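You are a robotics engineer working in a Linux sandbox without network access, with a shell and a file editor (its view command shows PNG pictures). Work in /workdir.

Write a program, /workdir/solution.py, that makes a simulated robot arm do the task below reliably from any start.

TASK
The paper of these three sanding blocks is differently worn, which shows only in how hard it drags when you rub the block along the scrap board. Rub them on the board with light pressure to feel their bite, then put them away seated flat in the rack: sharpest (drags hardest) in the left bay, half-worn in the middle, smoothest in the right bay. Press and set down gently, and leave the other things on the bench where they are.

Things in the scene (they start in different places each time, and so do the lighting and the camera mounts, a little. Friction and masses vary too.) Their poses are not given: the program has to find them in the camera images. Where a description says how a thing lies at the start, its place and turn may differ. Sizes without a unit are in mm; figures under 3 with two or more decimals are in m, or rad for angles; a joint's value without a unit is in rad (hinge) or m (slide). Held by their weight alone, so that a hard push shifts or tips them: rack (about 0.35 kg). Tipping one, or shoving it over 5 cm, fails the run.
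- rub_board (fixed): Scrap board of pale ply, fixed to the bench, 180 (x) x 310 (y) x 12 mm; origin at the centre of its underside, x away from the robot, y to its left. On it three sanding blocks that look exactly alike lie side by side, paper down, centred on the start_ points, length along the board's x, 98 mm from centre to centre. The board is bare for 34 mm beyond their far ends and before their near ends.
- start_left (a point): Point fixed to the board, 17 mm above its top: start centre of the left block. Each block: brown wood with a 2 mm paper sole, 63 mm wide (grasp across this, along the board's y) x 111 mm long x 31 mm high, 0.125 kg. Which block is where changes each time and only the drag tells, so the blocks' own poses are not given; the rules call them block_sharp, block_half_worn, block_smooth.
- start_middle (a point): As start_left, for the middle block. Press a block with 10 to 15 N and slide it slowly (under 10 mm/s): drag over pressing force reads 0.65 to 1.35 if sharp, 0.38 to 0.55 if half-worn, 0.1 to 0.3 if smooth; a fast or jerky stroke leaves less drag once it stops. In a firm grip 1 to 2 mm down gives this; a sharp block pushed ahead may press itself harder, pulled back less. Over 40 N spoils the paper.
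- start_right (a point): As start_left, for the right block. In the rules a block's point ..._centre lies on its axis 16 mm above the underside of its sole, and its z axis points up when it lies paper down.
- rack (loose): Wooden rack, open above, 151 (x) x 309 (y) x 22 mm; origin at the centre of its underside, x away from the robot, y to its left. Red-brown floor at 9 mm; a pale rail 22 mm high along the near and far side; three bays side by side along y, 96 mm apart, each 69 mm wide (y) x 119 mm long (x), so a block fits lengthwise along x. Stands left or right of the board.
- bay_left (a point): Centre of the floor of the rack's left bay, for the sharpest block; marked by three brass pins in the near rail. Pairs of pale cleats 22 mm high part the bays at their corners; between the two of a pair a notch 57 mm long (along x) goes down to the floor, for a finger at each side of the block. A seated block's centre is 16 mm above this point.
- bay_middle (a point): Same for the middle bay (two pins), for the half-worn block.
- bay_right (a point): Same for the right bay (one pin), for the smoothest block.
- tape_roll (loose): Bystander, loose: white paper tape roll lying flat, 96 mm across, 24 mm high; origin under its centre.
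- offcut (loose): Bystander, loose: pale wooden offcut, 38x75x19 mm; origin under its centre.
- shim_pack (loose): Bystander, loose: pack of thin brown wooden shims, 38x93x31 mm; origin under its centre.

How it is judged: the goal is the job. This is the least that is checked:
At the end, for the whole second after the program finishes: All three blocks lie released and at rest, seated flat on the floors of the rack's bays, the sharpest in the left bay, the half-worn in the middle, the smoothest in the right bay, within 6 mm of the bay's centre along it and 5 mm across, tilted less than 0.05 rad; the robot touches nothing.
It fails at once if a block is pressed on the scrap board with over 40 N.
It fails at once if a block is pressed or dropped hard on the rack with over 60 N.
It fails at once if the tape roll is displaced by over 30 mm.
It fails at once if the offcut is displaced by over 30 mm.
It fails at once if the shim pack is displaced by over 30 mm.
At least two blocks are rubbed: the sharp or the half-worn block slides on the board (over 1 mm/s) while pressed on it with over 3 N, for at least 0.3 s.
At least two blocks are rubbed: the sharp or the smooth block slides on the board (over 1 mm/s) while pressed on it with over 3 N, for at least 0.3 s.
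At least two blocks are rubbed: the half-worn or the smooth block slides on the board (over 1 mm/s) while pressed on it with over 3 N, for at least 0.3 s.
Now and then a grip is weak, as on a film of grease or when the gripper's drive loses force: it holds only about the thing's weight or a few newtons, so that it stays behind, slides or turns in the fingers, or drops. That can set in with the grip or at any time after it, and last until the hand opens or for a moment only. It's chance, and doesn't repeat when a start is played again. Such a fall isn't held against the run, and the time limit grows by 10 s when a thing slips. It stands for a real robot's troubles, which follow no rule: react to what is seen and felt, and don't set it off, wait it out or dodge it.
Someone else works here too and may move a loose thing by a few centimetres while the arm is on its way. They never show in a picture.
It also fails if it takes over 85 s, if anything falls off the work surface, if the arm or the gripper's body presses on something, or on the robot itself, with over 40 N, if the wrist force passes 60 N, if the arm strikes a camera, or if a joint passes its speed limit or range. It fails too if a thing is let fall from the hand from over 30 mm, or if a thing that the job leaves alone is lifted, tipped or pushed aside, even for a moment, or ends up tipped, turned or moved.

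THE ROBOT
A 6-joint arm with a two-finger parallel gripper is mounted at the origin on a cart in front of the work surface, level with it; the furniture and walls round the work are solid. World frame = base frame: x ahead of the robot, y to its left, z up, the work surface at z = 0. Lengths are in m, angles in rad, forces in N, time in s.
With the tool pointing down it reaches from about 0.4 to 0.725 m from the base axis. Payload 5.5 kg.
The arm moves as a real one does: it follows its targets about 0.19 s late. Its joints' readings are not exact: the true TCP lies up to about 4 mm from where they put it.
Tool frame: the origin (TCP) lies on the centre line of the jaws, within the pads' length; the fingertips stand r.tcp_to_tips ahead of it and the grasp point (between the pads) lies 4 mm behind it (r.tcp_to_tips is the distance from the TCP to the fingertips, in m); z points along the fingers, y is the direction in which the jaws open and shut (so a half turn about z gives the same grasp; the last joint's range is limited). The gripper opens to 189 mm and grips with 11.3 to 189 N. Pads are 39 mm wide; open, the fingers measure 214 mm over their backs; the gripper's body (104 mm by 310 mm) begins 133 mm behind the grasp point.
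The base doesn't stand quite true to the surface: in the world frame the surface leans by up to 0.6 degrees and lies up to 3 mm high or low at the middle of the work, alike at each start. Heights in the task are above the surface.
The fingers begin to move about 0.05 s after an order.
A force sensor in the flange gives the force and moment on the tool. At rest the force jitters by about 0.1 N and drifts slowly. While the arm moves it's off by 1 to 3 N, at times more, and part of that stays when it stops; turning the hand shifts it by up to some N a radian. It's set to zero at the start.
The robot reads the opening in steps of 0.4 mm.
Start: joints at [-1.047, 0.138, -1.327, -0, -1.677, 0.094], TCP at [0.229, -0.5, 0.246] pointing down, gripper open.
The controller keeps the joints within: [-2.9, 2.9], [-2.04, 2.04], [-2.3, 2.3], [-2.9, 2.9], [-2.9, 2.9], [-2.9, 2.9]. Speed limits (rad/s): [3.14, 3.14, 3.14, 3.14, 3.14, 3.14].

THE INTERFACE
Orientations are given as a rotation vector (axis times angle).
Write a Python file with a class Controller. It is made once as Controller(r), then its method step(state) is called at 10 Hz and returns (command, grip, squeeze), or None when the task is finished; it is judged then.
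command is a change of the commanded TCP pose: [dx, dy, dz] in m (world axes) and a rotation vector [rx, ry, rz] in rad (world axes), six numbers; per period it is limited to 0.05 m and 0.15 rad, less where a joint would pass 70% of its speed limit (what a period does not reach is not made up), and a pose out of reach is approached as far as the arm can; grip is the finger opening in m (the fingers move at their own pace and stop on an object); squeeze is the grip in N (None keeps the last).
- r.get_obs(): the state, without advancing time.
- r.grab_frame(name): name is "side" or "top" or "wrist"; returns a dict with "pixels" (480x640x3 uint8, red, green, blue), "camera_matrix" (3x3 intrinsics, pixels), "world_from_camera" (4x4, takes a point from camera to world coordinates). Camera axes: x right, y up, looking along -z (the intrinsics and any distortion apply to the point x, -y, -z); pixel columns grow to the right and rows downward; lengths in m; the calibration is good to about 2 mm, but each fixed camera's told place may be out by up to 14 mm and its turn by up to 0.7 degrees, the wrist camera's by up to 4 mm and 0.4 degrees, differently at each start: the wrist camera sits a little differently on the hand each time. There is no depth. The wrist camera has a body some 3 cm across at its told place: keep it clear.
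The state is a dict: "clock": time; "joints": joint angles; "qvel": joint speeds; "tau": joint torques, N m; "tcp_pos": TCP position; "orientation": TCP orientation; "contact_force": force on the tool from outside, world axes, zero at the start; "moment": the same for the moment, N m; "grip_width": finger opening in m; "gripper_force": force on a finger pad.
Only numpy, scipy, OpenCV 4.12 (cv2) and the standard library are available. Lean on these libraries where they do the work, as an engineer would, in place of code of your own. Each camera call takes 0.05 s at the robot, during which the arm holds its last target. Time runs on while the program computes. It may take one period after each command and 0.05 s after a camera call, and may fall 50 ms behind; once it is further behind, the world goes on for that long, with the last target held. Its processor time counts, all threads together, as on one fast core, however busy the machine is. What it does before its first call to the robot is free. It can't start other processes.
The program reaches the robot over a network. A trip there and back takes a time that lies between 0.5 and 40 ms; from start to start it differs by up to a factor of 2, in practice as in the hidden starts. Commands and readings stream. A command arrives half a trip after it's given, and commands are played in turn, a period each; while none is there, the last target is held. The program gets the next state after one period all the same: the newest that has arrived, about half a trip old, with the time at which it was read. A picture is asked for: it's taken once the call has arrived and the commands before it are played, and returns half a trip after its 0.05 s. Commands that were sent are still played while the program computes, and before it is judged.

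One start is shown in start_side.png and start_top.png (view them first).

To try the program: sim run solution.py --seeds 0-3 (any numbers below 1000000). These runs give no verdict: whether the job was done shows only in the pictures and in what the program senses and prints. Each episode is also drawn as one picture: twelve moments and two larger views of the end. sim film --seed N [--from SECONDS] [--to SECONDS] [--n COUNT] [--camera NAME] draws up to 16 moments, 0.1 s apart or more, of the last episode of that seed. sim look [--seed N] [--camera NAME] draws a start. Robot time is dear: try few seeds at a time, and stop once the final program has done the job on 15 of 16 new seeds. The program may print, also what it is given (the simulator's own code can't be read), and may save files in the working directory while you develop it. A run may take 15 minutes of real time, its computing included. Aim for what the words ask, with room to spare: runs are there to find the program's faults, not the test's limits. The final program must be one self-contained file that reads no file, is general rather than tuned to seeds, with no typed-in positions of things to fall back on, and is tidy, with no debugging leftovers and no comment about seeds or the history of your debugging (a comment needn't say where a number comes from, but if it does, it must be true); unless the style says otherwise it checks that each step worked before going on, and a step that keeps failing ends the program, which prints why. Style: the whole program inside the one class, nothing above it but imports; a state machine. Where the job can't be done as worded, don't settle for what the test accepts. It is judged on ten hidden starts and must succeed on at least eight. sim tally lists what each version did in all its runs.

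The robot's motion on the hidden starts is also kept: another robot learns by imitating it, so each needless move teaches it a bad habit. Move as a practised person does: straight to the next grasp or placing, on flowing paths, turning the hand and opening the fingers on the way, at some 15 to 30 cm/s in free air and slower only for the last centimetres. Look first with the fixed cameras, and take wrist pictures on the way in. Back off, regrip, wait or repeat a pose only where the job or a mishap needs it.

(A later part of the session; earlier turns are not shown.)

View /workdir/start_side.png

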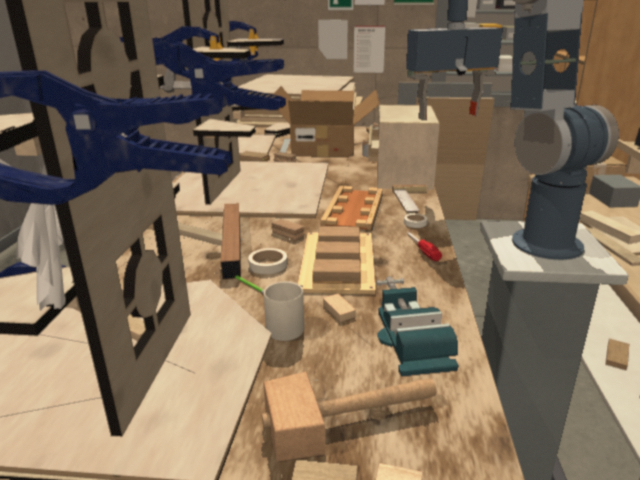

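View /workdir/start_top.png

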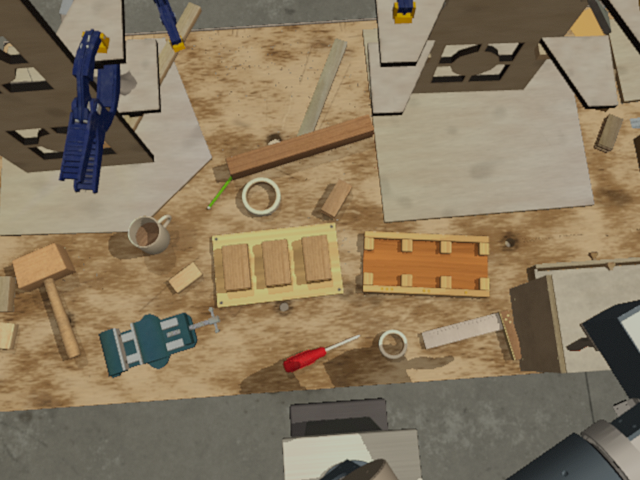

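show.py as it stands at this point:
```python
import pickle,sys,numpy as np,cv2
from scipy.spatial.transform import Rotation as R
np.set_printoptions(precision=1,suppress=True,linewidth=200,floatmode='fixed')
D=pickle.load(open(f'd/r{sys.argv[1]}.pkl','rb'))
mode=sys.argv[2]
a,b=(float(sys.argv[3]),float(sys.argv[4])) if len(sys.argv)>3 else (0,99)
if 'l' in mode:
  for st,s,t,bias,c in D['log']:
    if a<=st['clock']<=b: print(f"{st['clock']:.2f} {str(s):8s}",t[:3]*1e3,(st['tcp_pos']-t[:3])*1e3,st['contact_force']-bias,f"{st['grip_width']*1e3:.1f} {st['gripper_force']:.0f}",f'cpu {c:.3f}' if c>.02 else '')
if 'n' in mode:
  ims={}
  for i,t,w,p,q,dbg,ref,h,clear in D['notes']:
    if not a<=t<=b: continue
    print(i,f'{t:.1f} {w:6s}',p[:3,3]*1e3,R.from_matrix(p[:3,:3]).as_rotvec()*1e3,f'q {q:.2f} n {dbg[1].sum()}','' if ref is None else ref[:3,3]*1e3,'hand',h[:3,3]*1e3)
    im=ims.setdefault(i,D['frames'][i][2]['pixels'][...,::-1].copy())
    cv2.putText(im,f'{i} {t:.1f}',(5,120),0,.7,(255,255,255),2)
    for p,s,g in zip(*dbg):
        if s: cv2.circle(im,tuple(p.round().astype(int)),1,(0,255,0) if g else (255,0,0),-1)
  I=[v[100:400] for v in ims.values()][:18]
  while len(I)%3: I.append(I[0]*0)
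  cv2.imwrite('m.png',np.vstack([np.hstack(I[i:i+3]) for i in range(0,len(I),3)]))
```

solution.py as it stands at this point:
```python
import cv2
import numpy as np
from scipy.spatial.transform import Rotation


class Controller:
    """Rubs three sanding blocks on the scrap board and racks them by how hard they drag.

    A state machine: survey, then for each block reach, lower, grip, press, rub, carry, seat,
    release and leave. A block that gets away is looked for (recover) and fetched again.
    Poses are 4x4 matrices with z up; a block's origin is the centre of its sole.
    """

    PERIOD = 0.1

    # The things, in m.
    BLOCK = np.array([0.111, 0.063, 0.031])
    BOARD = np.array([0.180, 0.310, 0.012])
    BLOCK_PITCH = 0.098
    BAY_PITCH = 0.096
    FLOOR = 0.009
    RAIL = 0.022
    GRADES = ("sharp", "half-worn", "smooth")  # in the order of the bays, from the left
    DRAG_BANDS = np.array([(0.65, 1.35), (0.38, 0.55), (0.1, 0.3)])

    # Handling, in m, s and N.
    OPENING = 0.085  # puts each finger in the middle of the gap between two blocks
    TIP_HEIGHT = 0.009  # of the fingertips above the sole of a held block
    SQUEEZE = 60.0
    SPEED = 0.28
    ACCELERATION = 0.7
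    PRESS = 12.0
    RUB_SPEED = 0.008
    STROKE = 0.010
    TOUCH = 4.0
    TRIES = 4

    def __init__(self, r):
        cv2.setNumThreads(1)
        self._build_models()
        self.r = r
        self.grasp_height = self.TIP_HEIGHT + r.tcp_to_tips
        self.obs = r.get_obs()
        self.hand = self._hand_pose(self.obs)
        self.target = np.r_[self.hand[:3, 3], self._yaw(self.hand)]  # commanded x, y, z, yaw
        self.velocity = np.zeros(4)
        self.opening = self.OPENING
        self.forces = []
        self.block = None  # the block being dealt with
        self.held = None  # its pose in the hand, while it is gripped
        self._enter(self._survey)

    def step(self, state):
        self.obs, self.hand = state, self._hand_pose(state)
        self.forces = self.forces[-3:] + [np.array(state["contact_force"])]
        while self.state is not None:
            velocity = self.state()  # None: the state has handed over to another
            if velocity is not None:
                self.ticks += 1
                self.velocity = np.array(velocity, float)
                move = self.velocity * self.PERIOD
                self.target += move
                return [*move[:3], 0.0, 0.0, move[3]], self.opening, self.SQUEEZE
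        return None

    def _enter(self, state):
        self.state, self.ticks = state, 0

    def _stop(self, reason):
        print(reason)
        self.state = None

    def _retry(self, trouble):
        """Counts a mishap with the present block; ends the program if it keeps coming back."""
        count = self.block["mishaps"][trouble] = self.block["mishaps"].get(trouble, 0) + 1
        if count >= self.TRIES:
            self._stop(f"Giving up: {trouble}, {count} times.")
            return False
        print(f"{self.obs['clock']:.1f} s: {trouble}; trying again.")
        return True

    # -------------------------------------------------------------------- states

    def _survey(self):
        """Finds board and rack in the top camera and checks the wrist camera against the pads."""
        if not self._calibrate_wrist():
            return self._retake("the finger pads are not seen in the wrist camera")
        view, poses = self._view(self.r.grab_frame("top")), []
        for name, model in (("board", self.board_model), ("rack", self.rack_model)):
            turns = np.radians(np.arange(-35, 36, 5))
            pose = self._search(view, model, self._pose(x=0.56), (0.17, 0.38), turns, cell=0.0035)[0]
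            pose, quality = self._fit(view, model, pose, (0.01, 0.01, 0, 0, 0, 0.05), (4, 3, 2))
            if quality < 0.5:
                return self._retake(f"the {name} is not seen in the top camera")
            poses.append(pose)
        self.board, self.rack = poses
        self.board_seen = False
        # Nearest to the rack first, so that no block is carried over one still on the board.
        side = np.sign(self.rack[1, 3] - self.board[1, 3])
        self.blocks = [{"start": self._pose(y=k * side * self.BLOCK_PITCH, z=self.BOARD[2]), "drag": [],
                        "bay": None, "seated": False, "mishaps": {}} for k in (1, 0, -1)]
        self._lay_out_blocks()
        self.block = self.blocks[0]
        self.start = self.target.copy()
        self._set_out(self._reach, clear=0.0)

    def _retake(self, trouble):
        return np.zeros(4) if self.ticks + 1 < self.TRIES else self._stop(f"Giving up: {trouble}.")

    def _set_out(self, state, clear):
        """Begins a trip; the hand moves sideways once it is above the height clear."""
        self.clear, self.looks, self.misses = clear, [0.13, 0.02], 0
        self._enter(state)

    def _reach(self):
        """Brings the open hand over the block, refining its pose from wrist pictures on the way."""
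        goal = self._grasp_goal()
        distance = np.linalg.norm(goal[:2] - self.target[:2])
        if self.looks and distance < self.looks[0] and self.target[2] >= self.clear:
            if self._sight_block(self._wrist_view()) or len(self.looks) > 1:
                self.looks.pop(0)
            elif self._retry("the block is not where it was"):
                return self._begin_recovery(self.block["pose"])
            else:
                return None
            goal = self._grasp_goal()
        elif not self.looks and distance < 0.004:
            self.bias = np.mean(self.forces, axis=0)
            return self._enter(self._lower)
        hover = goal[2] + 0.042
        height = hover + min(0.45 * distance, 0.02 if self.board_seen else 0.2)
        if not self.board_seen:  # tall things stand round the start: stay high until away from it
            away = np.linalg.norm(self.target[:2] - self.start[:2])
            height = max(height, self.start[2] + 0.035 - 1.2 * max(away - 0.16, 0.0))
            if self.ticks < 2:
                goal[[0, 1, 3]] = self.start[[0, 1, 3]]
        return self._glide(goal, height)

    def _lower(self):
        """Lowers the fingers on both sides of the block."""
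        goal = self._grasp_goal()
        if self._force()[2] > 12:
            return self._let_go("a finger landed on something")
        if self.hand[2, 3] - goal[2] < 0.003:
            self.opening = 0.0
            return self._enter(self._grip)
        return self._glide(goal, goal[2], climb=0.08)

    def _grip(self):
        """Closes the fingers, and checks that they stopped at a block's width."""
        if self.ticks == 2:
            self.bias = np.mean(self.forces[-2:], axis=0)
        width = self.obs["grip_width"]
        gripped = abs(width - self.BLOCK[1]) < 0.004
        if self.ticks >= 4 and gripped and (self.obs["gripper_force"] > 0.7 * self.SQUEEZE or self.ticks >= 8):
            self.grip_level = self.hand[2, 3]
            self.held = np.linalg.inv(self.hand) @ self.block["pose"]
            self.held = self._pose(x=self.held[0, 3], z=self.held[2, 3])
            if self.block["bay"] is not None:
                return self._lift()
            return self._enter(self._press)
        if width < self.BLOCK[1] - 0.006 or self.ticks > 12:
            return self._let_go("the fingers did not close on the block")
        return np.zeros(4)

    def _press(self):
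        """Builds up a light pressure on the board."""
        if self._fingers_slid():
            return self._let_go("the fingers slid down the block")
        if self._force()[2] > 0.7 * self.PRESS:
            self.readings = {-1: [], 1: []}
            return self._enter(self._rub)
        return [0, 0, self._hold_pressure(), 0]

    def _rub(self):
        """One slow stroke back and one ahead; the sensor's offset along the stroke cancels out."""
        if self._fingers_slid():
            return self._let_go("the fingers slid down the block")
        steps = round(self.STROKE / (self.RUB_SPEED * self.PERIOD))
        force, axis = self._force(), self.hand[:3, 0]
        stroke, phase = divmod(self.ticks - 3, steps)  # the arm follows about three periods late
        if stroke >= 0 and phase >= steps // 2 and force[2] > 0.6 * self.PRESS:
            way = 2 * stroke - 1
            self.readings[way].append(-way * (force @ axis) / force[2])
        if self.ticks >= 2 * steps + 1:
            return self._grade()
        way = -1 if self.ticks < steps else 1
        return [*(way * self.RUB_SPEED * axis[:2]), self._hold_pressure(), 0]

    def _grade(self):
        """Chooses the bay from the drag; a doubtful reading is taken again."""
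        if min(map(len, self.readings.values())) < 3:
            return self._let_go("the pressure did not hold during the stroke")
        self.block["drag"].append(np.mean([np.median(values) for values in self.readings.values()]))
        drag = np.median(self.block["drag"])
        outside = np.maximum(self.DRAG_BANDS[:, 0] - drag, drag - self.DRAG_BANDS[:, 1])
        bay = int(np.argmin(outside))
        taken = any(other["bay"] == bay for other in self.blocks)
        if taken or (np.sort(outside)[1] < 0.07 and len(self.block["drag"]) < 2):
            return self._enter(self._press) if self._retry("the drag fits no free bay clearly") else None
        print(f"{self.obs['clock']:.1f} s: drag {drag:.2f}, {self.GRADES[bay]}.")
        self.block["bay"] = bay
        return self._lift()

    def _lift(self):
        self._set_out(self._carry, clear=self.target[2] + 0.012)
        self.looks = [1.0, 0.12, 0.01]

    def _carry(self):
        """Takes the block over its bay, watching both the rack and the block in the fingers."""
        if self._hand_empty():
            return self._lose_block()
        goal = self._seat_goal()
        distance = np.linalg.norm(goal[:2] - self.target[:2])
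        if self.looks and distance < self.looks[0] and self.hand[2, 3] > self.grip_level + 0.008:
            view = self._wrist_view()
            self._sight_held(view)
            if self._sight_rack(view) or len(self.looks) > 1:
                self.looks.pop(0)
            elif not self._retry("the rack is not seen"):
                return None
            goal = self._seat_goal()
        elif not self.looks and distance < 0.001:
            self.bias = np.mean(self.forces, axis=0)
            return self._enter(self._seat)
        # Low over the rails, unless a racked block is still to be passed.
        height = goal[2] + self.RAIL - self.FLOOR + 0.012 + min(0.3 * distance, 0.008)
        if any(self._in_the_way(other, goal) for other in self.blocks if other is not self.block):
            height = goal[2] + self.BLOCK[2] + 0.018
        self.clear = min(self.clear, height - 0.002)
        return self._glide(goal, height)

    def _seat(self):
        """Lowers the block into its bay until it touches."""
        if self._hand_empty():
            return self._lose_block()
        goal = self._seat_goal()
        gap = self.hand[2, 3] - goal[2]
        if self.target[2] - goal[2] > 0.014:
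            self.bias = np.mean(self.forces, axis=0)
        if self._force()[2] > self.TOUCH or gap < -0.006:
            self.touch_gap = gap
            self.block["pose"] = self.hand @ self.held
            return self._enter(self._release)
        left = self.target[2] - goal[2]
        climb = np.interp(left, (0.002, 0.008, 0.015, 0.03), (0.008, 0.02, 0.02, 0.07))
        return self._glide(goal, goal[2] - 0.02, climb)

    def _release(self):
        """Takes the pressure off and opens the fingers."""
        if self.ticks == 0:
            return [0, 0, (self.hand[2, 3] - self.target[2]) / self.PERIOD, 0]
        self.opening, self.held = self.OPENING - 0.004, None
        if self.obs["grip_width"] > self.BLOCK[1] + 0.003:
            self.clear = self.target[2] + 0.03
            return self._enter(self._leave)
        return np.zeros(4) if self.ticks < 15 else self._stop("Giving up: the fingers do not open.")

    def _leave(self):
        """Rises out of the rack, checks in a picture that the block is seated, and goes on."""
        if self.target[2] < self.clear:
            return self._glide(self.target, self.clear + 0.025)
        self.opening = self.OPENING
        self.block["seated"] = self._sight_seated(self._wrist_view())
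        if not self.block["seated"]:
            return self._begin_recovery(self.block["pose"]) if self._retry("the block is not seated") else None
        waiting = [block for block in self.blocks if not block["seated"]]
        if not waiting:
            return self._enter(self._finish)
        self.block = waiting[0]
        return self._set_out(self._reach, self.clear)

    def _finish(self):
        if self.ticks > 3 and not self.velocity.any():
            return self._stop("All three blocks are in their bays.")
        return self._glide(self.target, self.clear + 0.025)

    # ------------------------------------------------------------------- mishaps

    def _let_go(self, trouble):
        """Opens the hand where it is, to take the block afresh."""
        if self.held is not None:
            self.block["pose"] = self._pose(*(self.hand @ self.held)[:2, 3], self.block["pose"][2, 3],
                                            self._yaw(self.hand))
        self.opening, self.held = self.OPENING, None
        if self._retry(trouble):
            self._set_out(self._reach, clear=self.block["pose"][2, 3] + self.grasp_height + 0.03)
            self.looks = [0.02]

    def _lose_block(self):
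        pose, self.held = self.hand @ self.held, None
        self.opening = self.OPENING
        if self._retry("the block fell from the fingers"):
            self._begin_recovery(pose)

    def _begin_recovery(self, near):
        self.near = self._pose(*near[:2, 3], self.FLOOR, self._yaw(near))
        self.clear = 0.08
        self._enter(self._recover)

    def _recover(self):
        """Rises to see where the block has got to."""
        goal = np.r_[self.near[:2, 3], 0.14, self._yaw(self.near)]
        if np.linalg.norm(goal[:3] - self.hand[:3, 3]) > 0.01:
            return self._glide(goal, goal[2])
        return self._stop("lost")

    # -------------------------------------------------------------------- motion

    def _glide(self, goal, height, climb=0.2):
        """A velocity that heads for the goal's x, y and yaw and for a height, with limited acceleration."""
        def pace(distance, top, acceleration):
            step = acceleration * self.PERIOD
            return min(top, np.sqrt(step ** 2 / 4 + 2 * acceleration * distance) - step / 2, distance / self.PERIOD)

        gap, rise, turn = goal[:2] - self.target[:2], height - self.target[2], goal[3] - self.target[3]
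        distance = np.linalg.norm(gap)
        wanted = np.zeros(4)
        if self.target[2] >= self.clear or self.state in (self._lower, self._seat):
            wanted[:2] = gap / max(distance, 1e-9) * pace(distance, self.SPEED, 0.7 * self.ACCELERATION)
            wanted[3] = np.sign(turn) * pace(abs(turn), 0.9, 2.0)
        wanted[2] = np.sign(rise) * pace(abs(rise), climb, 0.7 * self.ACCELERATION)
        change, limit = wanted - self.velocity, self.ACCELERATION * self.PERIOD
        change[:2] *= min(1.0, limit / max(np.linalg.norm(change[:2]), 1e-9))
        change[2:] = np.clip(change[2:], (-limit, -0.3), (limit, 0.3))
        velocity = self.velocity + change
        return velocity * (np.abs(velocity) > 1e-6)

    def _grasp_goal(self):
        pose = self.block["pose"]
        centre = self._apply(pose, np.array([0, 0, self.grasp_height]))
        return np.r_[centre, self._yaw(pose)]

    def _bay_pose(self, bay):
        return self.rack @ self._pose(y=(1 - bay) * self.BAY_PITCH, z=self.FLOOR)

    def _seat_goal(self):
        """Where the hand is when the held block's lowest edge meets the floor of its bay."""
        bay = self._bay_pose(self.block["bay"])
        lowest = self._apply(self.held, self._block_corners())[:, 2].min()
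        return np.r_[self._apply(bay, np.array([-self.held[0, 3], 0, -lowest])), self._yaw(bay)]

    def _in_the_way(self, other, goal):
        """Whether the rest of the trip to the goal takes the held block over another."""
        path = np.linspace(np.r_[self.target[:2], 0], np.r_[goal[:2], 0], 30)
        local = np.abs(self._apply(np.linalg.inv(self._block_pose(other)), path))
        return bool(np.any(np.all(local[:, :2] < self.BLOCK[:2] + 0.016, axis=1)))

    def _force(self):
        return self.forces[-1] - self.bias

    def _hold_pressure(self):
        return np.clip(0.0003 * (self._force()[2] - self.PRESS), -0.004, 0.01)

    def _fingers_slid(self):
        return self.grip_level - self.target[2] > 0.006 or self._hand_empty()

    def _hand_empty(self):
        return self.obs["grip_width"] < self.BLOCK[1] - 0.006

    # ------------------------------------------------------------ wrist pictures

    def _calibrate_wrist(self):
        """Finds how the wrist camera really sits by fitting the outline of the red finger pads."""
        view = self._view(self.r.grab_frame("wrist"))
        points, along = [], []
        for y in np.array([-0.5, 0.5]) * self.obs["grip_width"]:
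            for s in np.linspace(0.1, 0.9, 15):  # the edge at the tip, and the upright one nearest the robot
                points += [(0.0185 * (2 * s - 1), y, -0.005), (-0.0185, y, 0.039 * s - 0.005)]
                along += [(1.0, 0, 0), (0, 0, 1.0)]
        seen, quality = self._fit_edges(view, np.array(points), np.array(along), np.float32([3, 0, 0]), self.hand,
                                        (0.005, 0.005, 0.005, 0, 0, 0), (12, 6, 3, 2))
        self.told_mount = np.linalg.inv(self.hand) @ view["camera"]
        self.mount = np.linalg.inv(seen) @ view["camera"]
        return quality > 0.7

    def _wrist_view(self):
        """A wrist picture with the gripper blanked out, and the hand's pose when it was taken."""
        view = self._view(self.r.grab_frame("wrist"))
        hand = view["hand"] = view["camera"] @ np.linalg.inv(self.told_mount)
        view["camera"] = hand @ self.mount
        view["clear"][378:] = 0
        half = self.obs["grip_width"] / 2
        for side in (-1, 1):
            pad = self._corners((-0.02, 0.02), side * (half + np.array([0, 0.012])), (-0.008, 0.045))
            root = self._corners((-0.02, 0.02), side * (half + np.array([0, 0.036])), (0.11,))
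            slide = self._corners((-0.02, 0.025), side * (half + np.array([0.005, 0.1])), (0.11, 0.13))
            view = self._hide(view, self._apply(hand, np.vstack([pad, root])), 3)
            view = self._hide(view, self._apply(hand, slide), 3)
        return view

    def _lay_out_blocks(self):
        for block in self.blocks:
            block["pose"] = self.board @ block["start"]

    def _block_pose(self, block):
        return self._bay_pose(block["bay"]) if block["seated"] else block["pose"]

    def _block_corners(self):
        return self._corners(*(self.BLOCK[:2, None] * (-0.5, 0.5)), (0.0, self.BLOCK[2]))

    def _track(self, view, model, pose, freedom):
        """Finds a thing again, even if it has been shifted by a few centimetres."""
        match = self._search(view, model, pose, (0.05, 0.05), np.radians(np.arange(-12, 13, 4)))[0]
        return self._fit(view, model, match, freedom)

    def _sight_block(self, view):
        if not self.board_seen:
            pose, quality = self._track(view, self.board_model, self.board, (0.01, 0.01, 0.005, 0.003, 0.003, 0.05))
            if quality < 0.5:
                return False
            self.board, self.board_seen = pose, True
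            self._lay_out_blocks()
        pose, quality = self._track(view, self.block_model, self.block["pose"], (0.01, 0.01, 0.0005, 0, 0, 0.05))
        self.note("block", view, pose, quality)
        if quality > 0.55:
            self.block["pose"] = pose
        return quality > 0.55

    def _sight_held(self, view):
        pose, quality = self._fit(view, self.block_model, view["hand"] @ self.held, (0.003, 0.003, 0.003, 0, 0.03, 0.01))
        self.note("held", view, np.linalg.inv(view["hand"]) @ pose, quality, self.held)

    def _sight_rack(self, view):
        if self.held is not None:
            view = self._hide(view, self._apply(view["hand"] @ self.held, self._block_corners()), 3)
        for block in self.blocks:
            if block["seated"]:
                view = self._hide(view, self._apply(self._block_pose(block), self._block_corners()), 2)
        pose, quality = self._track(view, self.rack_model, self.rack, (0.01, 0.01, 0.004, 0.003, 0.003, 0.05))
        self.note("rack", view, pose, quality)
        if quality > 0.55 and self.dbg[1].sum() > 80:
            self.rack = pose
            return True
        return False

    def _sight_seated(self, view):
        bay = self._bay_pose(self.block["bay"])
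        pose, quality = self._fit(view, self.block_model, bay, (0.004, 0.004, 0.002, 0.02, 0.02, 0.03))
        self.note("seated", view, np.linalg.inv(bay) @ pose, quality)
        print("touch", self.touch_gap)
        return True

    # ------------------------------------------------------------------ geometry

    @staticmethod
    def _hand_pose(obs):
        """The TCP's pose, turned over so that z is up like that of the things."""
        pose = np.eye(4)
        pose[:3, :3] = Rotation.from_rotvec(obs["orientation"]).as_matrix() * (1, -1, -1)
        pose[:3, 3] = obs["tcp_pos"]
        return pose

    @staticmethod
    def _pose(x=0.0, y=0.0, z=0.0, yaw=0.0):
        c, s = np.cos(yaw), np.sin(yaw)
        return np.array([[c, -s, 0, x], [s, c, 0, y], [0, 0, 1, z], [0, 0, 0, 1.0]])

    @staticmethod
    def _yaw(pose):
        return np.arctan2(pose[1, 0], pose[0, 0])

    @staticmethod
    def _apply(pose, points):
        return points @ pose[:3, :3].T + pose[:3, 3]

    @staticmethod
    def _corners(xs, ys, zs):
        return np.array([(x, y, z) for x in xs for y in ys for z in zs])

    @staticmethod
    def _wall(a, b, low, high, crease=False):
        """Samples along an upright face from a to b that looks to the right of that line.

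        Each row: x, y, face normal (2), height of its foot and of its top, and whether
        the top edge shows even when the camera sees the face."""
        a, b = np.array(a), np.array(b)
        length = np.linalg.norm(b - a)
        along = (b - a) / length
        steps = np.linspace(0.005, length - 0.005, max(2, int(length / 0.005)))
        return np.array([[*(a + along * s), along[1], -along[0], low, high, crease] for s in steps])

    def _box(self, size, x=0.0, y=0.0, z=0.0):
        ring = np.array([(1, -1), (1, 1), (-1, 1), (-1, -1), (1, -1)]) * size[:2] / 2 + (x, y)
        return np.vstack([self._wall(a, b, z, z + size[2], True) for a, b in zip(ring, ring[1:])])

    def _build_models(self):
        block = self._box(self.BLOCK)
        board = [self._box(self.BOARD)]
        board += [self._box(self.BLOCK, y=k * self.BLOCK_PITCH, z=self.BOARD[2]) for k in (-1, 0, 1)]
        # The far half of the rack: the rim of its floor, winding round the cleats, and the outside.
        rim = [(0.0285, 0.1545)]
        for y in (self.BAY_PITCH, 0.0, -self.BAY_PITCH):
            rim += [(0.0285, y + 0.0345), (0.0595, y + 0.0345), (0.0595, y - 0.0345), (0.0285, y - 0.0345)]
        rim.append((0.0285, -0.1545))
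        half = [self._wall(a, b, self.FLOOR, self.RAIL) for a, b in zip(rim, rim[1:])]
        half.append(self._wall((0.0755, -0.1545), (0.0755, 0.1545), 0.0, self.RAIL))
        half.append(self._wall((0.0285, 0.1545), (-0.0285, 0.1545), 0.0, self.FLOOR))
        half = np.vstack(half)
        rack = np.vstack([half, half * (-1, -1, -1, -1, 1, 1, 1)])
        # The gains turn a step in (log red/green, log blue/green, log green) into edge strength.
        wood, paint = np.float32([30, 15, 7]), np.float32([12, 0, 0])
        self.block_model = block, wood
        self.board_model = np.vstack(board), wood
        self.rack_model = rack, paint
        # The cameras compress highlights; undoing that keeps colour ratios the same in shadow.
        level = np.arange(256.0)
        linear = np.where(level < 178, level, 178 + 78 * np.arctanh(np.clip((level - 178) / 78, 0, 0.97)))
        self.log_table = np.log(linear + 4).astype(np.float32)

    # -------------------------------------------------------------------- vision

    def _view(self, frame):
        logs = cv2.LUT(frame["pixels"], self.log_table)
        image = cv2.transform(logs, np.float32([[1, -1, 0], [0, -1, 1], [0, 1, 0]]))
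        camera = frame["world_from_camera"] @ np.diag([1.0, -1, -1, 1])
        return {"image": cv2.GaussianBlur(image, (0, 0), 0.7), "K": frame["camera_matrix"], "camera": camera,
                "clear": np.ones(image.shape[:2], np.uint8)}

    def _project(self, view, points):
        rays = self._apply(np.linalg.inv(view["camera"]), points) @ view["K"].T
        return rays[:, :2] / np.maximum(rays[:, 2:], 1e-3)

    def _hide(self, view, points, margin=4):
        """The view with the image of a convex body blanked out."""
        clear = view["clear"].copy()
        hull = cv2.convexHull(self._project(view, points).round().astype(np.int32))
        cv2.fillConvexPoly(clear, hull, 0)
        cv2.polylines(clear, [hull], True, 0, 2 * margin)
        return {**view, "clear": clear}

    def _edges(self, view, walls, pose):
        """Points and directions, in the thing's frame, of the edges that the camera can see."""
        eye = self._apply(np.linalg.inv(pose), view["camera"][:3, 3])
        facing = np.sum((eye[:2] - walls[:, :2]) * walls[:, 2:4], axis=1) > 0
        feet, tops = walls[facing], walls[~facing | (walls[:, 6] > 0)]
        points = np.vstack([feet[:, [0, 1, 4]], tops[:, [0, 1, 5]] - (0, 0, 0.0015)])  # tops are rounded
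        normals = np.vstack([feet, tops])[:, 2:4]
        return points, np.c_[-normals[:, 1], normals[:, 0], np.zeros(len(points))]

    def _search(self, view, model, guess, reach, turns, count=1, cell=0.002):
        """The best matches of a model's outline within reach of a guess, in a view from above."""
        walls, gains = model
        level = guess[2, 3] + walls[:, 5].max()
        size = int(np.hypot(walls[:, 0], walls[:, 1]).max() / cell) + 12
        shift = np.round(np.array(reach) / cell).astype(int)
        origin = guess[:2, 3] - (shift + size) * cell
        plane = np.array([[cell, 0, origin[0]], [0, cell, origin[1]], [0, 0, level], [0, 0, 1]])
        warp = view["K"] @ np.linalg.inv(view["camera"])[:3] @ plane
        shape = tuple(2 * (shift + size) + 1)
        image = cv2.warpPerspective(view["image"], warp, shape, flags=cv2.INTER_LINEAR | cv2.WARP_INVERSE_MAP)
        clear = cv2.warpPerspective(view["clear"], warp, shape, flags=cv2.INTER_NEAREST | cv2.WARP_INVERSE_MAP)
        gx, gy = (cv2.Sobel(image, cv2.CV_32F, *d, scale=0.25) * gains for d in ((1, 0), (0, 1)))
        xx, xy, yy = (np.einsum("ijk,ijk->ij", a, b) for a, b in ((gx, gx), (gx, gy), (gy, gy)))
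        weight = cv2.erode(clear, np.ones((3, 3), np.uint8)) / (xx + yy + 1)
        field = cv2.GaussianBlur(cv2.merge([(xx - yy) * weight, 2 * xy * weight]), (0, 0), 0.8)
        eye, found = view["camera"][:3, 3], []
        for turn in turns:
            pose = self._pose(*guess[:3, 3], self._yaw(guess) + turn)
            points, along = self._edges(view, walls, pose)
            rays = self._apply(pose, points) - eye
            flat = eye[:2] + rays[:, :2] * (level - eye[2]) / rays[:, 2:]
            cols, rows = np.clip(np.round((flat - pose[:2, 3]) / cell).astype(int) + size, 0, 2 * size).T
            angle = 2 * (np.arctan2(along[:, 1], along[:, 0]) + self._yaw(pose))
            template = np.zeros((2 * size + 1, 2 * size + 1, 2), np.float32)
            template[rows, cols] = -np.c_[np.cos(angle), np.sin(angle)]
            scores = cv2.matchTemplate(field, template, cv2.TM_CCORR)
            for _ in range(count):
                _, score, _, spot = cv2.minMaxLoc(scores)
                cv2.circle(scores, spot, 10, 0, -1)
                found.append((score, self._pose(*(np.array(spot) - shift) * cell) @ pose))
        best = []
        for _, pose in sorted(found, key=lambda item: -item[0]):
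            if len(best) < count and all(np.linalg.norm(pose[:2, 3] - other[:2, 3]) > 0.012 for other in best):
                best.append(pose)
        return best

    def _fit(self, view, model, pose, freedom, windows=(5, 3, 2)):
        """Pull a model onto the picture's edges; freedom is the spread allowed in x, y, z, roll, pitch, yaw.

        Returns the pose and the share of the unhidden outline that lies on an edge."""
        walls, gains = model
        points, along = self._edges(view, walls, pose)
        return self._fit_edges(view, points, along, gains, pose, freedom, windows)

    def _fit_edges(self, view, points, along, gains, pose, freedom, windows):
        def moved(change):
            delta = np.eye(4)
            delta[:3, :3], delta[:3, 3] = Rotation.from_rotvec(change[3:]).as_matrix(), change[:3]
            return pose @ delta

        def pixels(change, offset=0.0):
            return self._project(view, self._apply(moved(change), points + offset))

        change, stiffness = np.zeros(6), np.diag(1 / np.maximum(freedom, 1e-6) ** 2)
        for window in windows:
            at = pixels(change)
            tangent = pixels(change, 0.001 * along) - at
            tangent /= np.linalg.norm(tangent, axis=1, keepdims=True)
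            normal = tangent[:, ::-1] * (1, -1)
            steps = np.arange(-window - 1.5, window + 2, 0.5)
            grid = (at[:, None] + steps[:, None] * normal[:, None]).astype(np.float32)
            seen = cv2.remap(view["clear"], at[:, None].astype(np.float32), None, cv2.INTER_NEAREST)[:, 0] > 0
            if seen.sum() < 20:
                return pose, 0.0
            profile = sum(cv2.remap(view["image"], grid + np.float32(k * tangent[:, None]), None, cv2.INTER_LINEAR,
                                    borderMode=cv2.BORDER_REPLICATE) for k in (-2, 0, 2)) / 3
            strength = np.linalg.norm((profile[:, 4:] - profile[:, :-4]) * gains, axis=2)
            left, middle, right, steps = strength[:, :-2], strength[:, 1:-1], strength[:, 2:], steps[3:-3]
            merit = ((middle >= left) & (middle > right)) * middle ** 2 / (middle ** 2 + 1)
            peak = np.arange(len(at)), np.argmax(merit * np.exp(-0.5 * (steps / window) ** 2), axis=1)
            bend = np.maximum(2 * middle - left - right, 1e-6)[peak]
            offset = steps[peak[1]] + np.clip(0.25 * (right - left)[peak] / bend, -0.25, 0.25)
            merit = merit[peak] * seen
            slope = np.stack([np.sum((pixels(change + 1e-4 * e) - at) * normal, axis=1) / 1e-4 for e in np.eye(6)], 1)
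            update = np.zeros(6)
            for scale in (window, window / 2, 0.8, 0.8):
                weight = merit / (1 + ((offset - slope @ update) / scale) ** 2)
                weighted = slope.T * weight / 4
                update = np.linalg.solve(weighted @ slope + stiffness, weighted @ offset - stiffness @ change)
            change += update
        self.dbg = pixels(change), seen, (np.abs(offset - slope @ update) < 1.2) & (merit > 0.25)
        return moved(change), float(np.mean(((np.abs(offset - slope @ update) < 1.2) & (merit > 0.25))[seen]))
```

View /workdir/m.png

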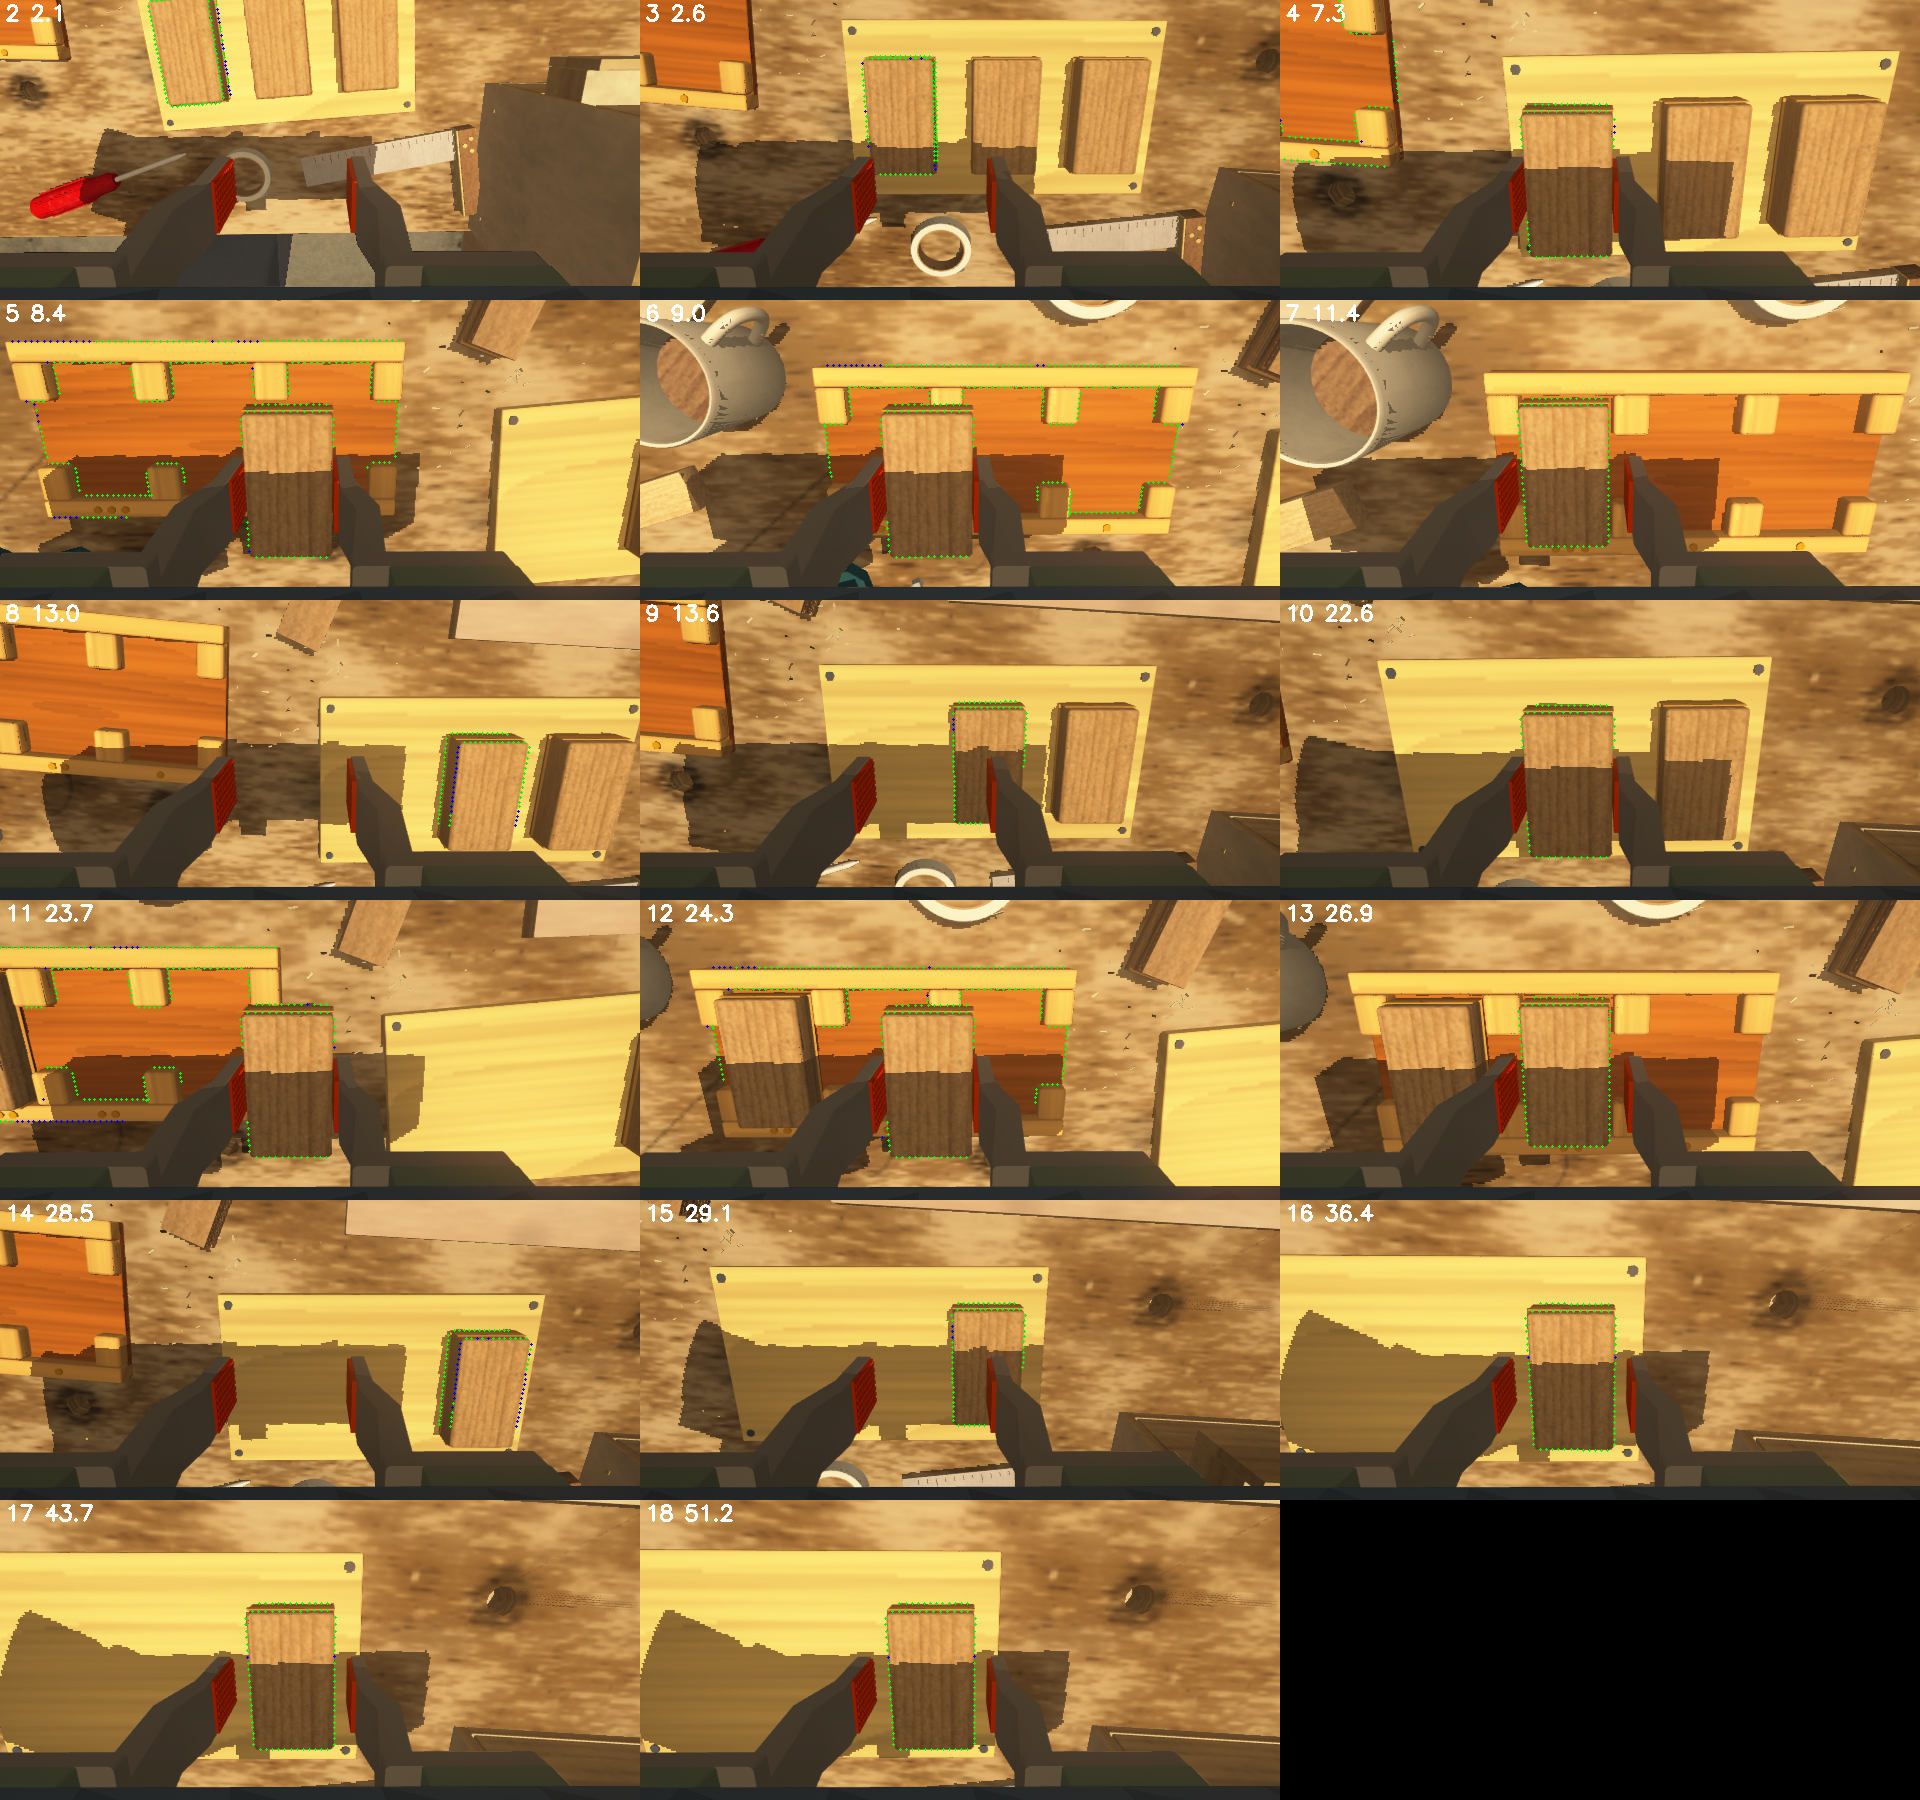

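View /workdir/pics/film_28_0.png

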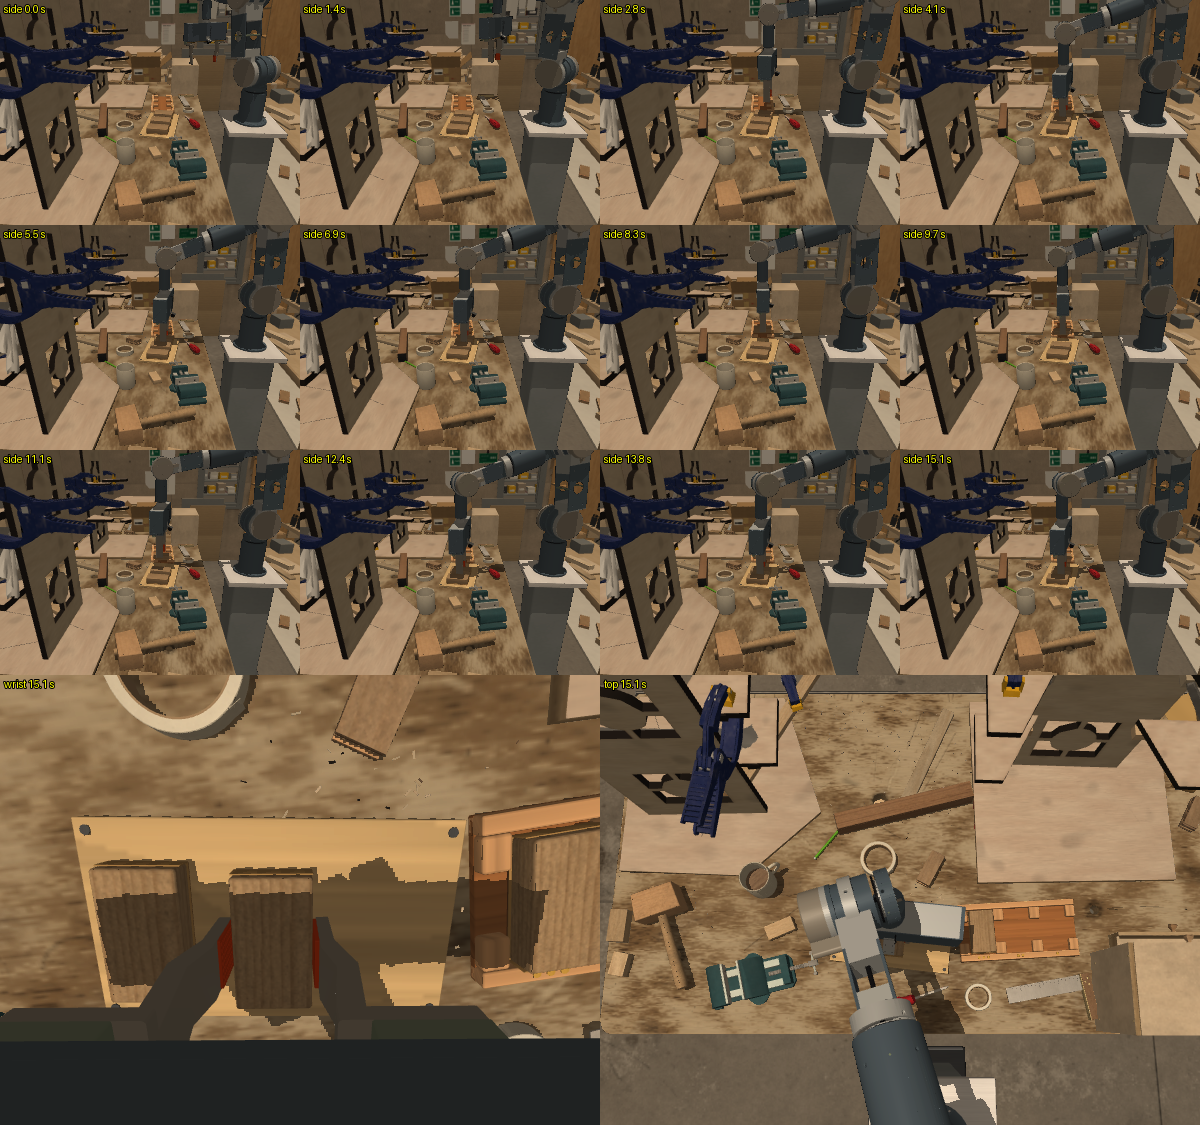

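```bash
cd /workdir; cat > t.py <<'E'
import pickle,numpy as np
np.set_printoptions(precision=1,suppress=True,linewidth=200,floatmode='fixed')
D=pickle.load(open('d/r18195.pkl','rb'));q0=None
for st,s,t,bias,c in D['log']:
    if 3.6<st['clock']<7.4:
        if q0 is None:q0=st['joints'];t0=st['tau']
        print(f"{st['clock']:.2f}",s,(st['joints']-q0)*1e3,st['tau']-t0,st['contact_force'],st['moment']*10)
E
python3 t.py
python3 - <<'E'
s=open('/workdir/solution.py').read()
a=s.index('    def _press(self)');b=s.index('    def _grade(self)')
s=s[:a]+'''    def _press(self):
        """Builds up a light pressure on the board."""
        if self._fingers_slid():
            return self._let_go("the fingers slid down the block")
        if self._force()[2] > 0.6 * self.PRESS:
            self.readings = {-1: [], 1: []}
            return self._enter(self._rub)
        return [0, 0, self._hold_pressure(), 0]

    def _rub(self):
        """One slow stroke along the board and one back, so that the sensor's offset cancels out.

        The strokes swing the arm about its base. Strokes away from it would reverse shoulder and
        elbow, which break loose at different moments and jab the block into the board."""
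        if self._fingers_slid():
            return self._let_go("the fingers slid down the block")
        steps = round(self.STROKE / (self.RUB_SPEED * self.PERIOD))
        force, radius = self._force(), np.linalg.norm(self.target[:2])
        axis = np.array([-self.target[1], self.target[0], 0]) / radius
        stroke, phase = divmod(self.ticks - 3, steps)  # the arm follows about three periods late
        if stroke >= 0 and phase >= steps // 2 and force[2] > 0.6 * self.PRESS:
            way = 2 * stroke - 1
            self.readings[way].append(-way * (force @ axis) / force[2])
        if self.ticks >= 2 * steps + 1:
            return self._grade()
        turn = (-1 if self.ticks < steps else 1) * self.RUB_SPEED * self.PERIOD / radius
        move = self._apply(self._pose(yaw=turn), self.target[:3]) - self.target[:3]
        return [*move[:2] / self.PERIOD, self._hold_pressure(), turn / self.PERIOD]

'''+s[b:]
s=s.replace("np.clip(0.0003 * (self._force()[2] - self.PRESS), -0.004, 0.01)","np.clip(0.00015 * (self._force()[2] - self.PRESS), -0.002, 0.004)")
open('/workdir/solution.py','w').write(s)
E
cat solution.py wrap.py > dev.py; sim run dev.py --seeds 0-1
```

```text
3.64 _lower [0.0 0.0 0.0 0.0 0.0 0.0] [0.0 0.0 0.0 0.0 0.0 0.0] [ 2.5  4.8 -2.0] [0.4 0.1 0.9]
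3.74 _grip [ 0.1  1.5 -2.3 -0.0  3.7  0.0] [-0.1  1.4 -0.9 -0.0  0.1  0.0] [ 2.1  5.6 -0.7] [0.5 0.1 1.0]
3.84 _grip [ 0.1  2.0 -3.1 -0.0  5.1  0.0] [-0.1  2.0 -1.3 -0.1  0.2  0.1] [ 1.4  5.9 -0.7] [0.3 0.0 0.9]
3.94 _grip [ 0.1  2.1 -3.4 -0.0  5.5 -0.0] [-0.0  2.2 -1.6 -0.2  0.2  0.0] [0.9 3.1 5.0] [-3.8  1.4  1.2]
4.04 _grip [ 0.1  2.1 -3.4 -0.0  5.5  0.0] [-0.0  3.2 -2.4 -0.3  0.5  0.0] [0.7 4.6 2.7] [-3.0  2.0  1.4]
4.14 _press [ 0.1  2.1 -3.4 -0.0  5.5  0.0] [-0.0  3.8 -2.9 -0.4  0.5  0.0] [0.8 4.7 2.6] [-3.0  2.0  1.5]
4.24 _press [ 0.1  2.1 -3.4 -0.0  5.5  0.0] [ 0.0  4.6 -3.5 -0.5  0.7  0.0] [0.9 4.7 2.8] [-2.9  1.9  1.5]
4.34 _press [ 0.1  2.1 -3.4 -0.0  5.5  0.0] [ 0.0  7.1 -5.2 -0.5  1.1 -0.0] [-0.2  4.4  3.1] [-2.6  5.3  1.5]
4.44 _rub [ 0.1  2.2 -3.4 -0.0  5.5  0.0] [-0.0  8.6 -7.1 -0.6  2.1  0.0] [-2.4  5.1 15.4] [ 1.1 11.9  1.5]
4.54 _rub [ 0.1  2.2 -3.4 -0.0  5.5  0.0] [-0.0 10.1 -9.1 -0.5  3.1  0.0] [-3.1  5.5 19.2] [ 2.3 12.9  1.4]
4.64 _rub [ 0.1  2.1 -3.5 -0.1  5.6  0.0] [ -0.7  -1.0 -14.1  -0.6   3.3   0.0] [-4.4  6.9 37.3] [ 7.4 18.1  1.2]
4.74 _rub [ 0.1  2.1 -3.6 -0.1  5.7  0.0] [ -1.6 -18.1 -21.2  -0.6   3.3  -0.0] [-3.1  8.1 53.0] [11.4 15.4  1.2]
4.84 _rub [ 0.1  1.1 -4.6 -0.1  6.5  0.0] [ -2.5 -21.0 -20.3  -0.5   0.9  -0.1] [ 0.9  7.1 44.9] [9.0 4.4 1.5]
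4.94 _rub [ 0.1 -0.6 -6.4 -0.1  8.0  0.0] [ -3.3 -28.0 -17.4  -0.5  -2.8  -0.2] [ 9.6  5.4 27.8] [  3.9 -18.1   1.7]
5.04 _rub [ 0.1 -2.5 -8.3 -0.1  9.0  0.1] [ -4.2 -34.8 -13.7  -0.6  -5.7  -0.3] [12.6  4.3 14.0] [ -1.8 -29.9   0.4]
5.14 _rub [  0.1  -4.6 -10.6  -0.0   8.9   0.1] [ -5.1 -37.3 -10.3  -0.5  -7.3  -0.4] [10.8  4.4 10.4] [ -1.1 -22.0   0.5]
5.24 _rub [  0.1  -6.8 -12.8  -0.0   8.9   0.1] [ -6.0 -38.3  -8.9  -0.6  -8.0  -0.5] [8.9 5.4 8.3] [ -0.8 -18.6   0.6]
5.34 _rub [  0.1  -8.8 -15.1  -0.0   8.9   0.1] [ -6.9 -38.2  -8.9  -0.5  -8.0  -0.5] [9.0 4.7 8.4] [ -0.8 -18.6   0.6]
5.44 _rub [  0.1 -10.8 -17.2  -0.0   8.9   0.1] [ -7.8 -37.5  -9.5  -0.6  -7.6  -0.6] [9.9 4.1 9.6] [ -0.9 -20.2   0.4]
5.54 _rub [  0.1 -12.9 -19.4  -0.0   8.9   0.1] [ -8.7 -36.7 -10.4  -0.6  -7.0  -0.7] [11.3  4.4 10.4] [ -1.1 -22.4   0.3]
5.64 _rub [  0.1 -14.8 -21.6  -0.0   9.0   0.1] [ -9.6 -35.9 -11.2  -0.6  -6.4  -0.8] [11.2  4.0 10.4] [ -1.4 -24.7   0.1]
5.74 _rub [  0.1 -16.8 -23.7  -0.1   9.0   0.1] [-10.4 -34.4 -11.5  -0.6  -5.8  -0.8] [11.2  4.1 11.7] [ -1.4 -26.4   0.1]
5.84 _rub [  0.1 -17.7 -24.6  -0.1   9.0   0.1] [ -9.9 -32.1 -11.4  -0.6  -5.5  -0.9] [12.6  3.2 12.5] [ -1.3 -27.7  -0.1]
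5.94 _rub [  0.1 -17.7 -24.6  -0.0   9.0   0.1] [ -9.0 -16.7  -4.7  -0.6  -5.3  -0.8] [12.0  3.6 12.6] [ -1.4 -27.8  -0.0]
6.04 _rub [  0.1 -17.7 -24.6  -0.1   9.0   0.1] [-8.1  0.8  3.9 -0.6 -5.3 -0.7] [12.3  3.4 12.4] [ -1.3 -27.7   0.0]
6.14 _rub [  0.1 -17.6 -24.6  -0.1   9.0   0.1] [-7.2 14.1 13.1 -0.6 -5.3 -0.7] [12.3  3.8 19.0] [  0.7 -28.3   0.2]
6.24 _rub [  0.1 -17.2 -24.2  -0.1   8.8   0.1] [-6.3 26.0 19.3 -0.6 -5.3 -0.6] [ 4.8  6.1 47.3] [ 9.6 -6.0  0.2]
6.34 _rub [  0.1 -15.9 -22.9  -0.1   7.8   0.1] [-5.4 27.6 21.3 -0.6 -4.0 -0.5] [-5.7  8.0 56.1] [12.9 21.8 -0.1]
6.44 _rub [  0.1 -14.2 -21.1  -0.1   6.3   0.1] [-4.5 24.3 25.3 -0.6 -3.4 -0.5] [-7.0  7.7 50.0] [10.6 24.6 -0.4]
6.54 _rub [  0.1 -12.4 -19.1  -0.1   4.7   0.1] [-3.7 19.5 30.6 -0.5 -3.7 -0.4] [-7.2  6.9 39.1] [ 6.8 22.1 -0.8]
6.64 _rub [  0.1 -10.6 -17.2  -0.1   3.0   0.1] [-2.8 14.2 36.2 -0.5 -4.3 -0.2] [-6.4  6.0 27.2] [ 2.2 17.8 -0.8]
6.74 _rub [  0.1  -8.8 -15.2  -0.1   1.3   0.1] [-1.9 10.0 40.7 -0.5 -4.5 -0.2] [-6.2  4.6 18.2] [-1.5 16.1 -0.0]
6.84 _rub [  0.1  -7.0 -13.0  -0.0  -0.5   0.1] [-1.0  7.9 43.4 -0.5 -4.0 -0.1] [-7.3  4.9 13.8] [-1.6 20.1  0.4]
6.94 _carry [  0.1  -5.1 -10.8  -0.0  -2.3   0.1] [-0.1  7.2 45.0 -0.5 -2.8 -0.1] [-9.0  5.5 14.1] [-1.0 27.9  0.4]
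7.04 _carry [ 0.1 -3.2 -8.7 -0.0 -4.0  0.1] [ 0.7  5.8 46.8 -0.6 -1.6  0.0] [-12.0   5.5  15.5] [-0.2 36.7  0.6]
7.14 _carry [ 0.1 -2.7 -4.7  0.0 -4.9  0.0] [  0.9 -19.1  49.1  -0.6  -9.1   0.1] [ 2.2  5.4 -2.5] [ 0.2 -1.6  0.9]
7.24 _carry [  0.1  -3.8   6.1  -0.0 -18.8   0.3] [  2.3 -51.8  49.4  -0.7  -7.6   0.2] [ 0.8  3.2 -4.0] [-1.2  0.6  1.0]
7.34 _carry [  4.4  -9.9  19.1  -0.0 -35.8  14.4] [  4.2 -44.1  45.3  -0.8  -7.2   0.4] [ 0.8  3.1 -0.3] [-1.7 -0.2  1.0]
seed 0: ran (29.35 s, 0.09 s of it while the program computed)
  peaks (forces smoothed over 0.04 s; joint_speed as a share of its limit): {'wrist_N': 44.91, 'joint_speed': 0.25}
  printed:
    7.1 s: drag 0.79, sharp.
    touch 0.005146894606628576
    15.9 s: the pressure did not hold during the stroke; trying again.
    20.5 s: the drag fits no free bay clearly; trying again.
    23.0 s: the drag fits no free bay clearly; trying again.
    25.5 s: the drag fits no free bay clearly; trying again.
    Giving up: the drag fits no free bay clearly, 4 times.
    log 33755
seed 1: ran (37.68 s, 0.11 s of it while the program computed)
  peaks (forces smoothed over 0.04 s; joint_speed as a share of its limit): {'wrist_N': 51.18, 'joint_speed': 0.2}
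  printed:
    6.9 s: drag 0.98, sharp.
    touch 0.0005325977292467005
    17.8 s: drag 0.56, half-worn.
    touch -0.001234441041443185
    28.8 s: the drag fits no free bay clearly; trying again.
    31.3 s: the drag fits no free bay clearly; trying again.
    33.8 s: the drag fits no free bay clearly; trying again.
    Giving up: the drag fits no free bay clearly, 4 times.
    log 18195
seed 0 drawn, picture: /workdir/pics/film_30_0.png
seed 1 drawn, picture: /workdir/pics/film_30_1.png
2 run
```

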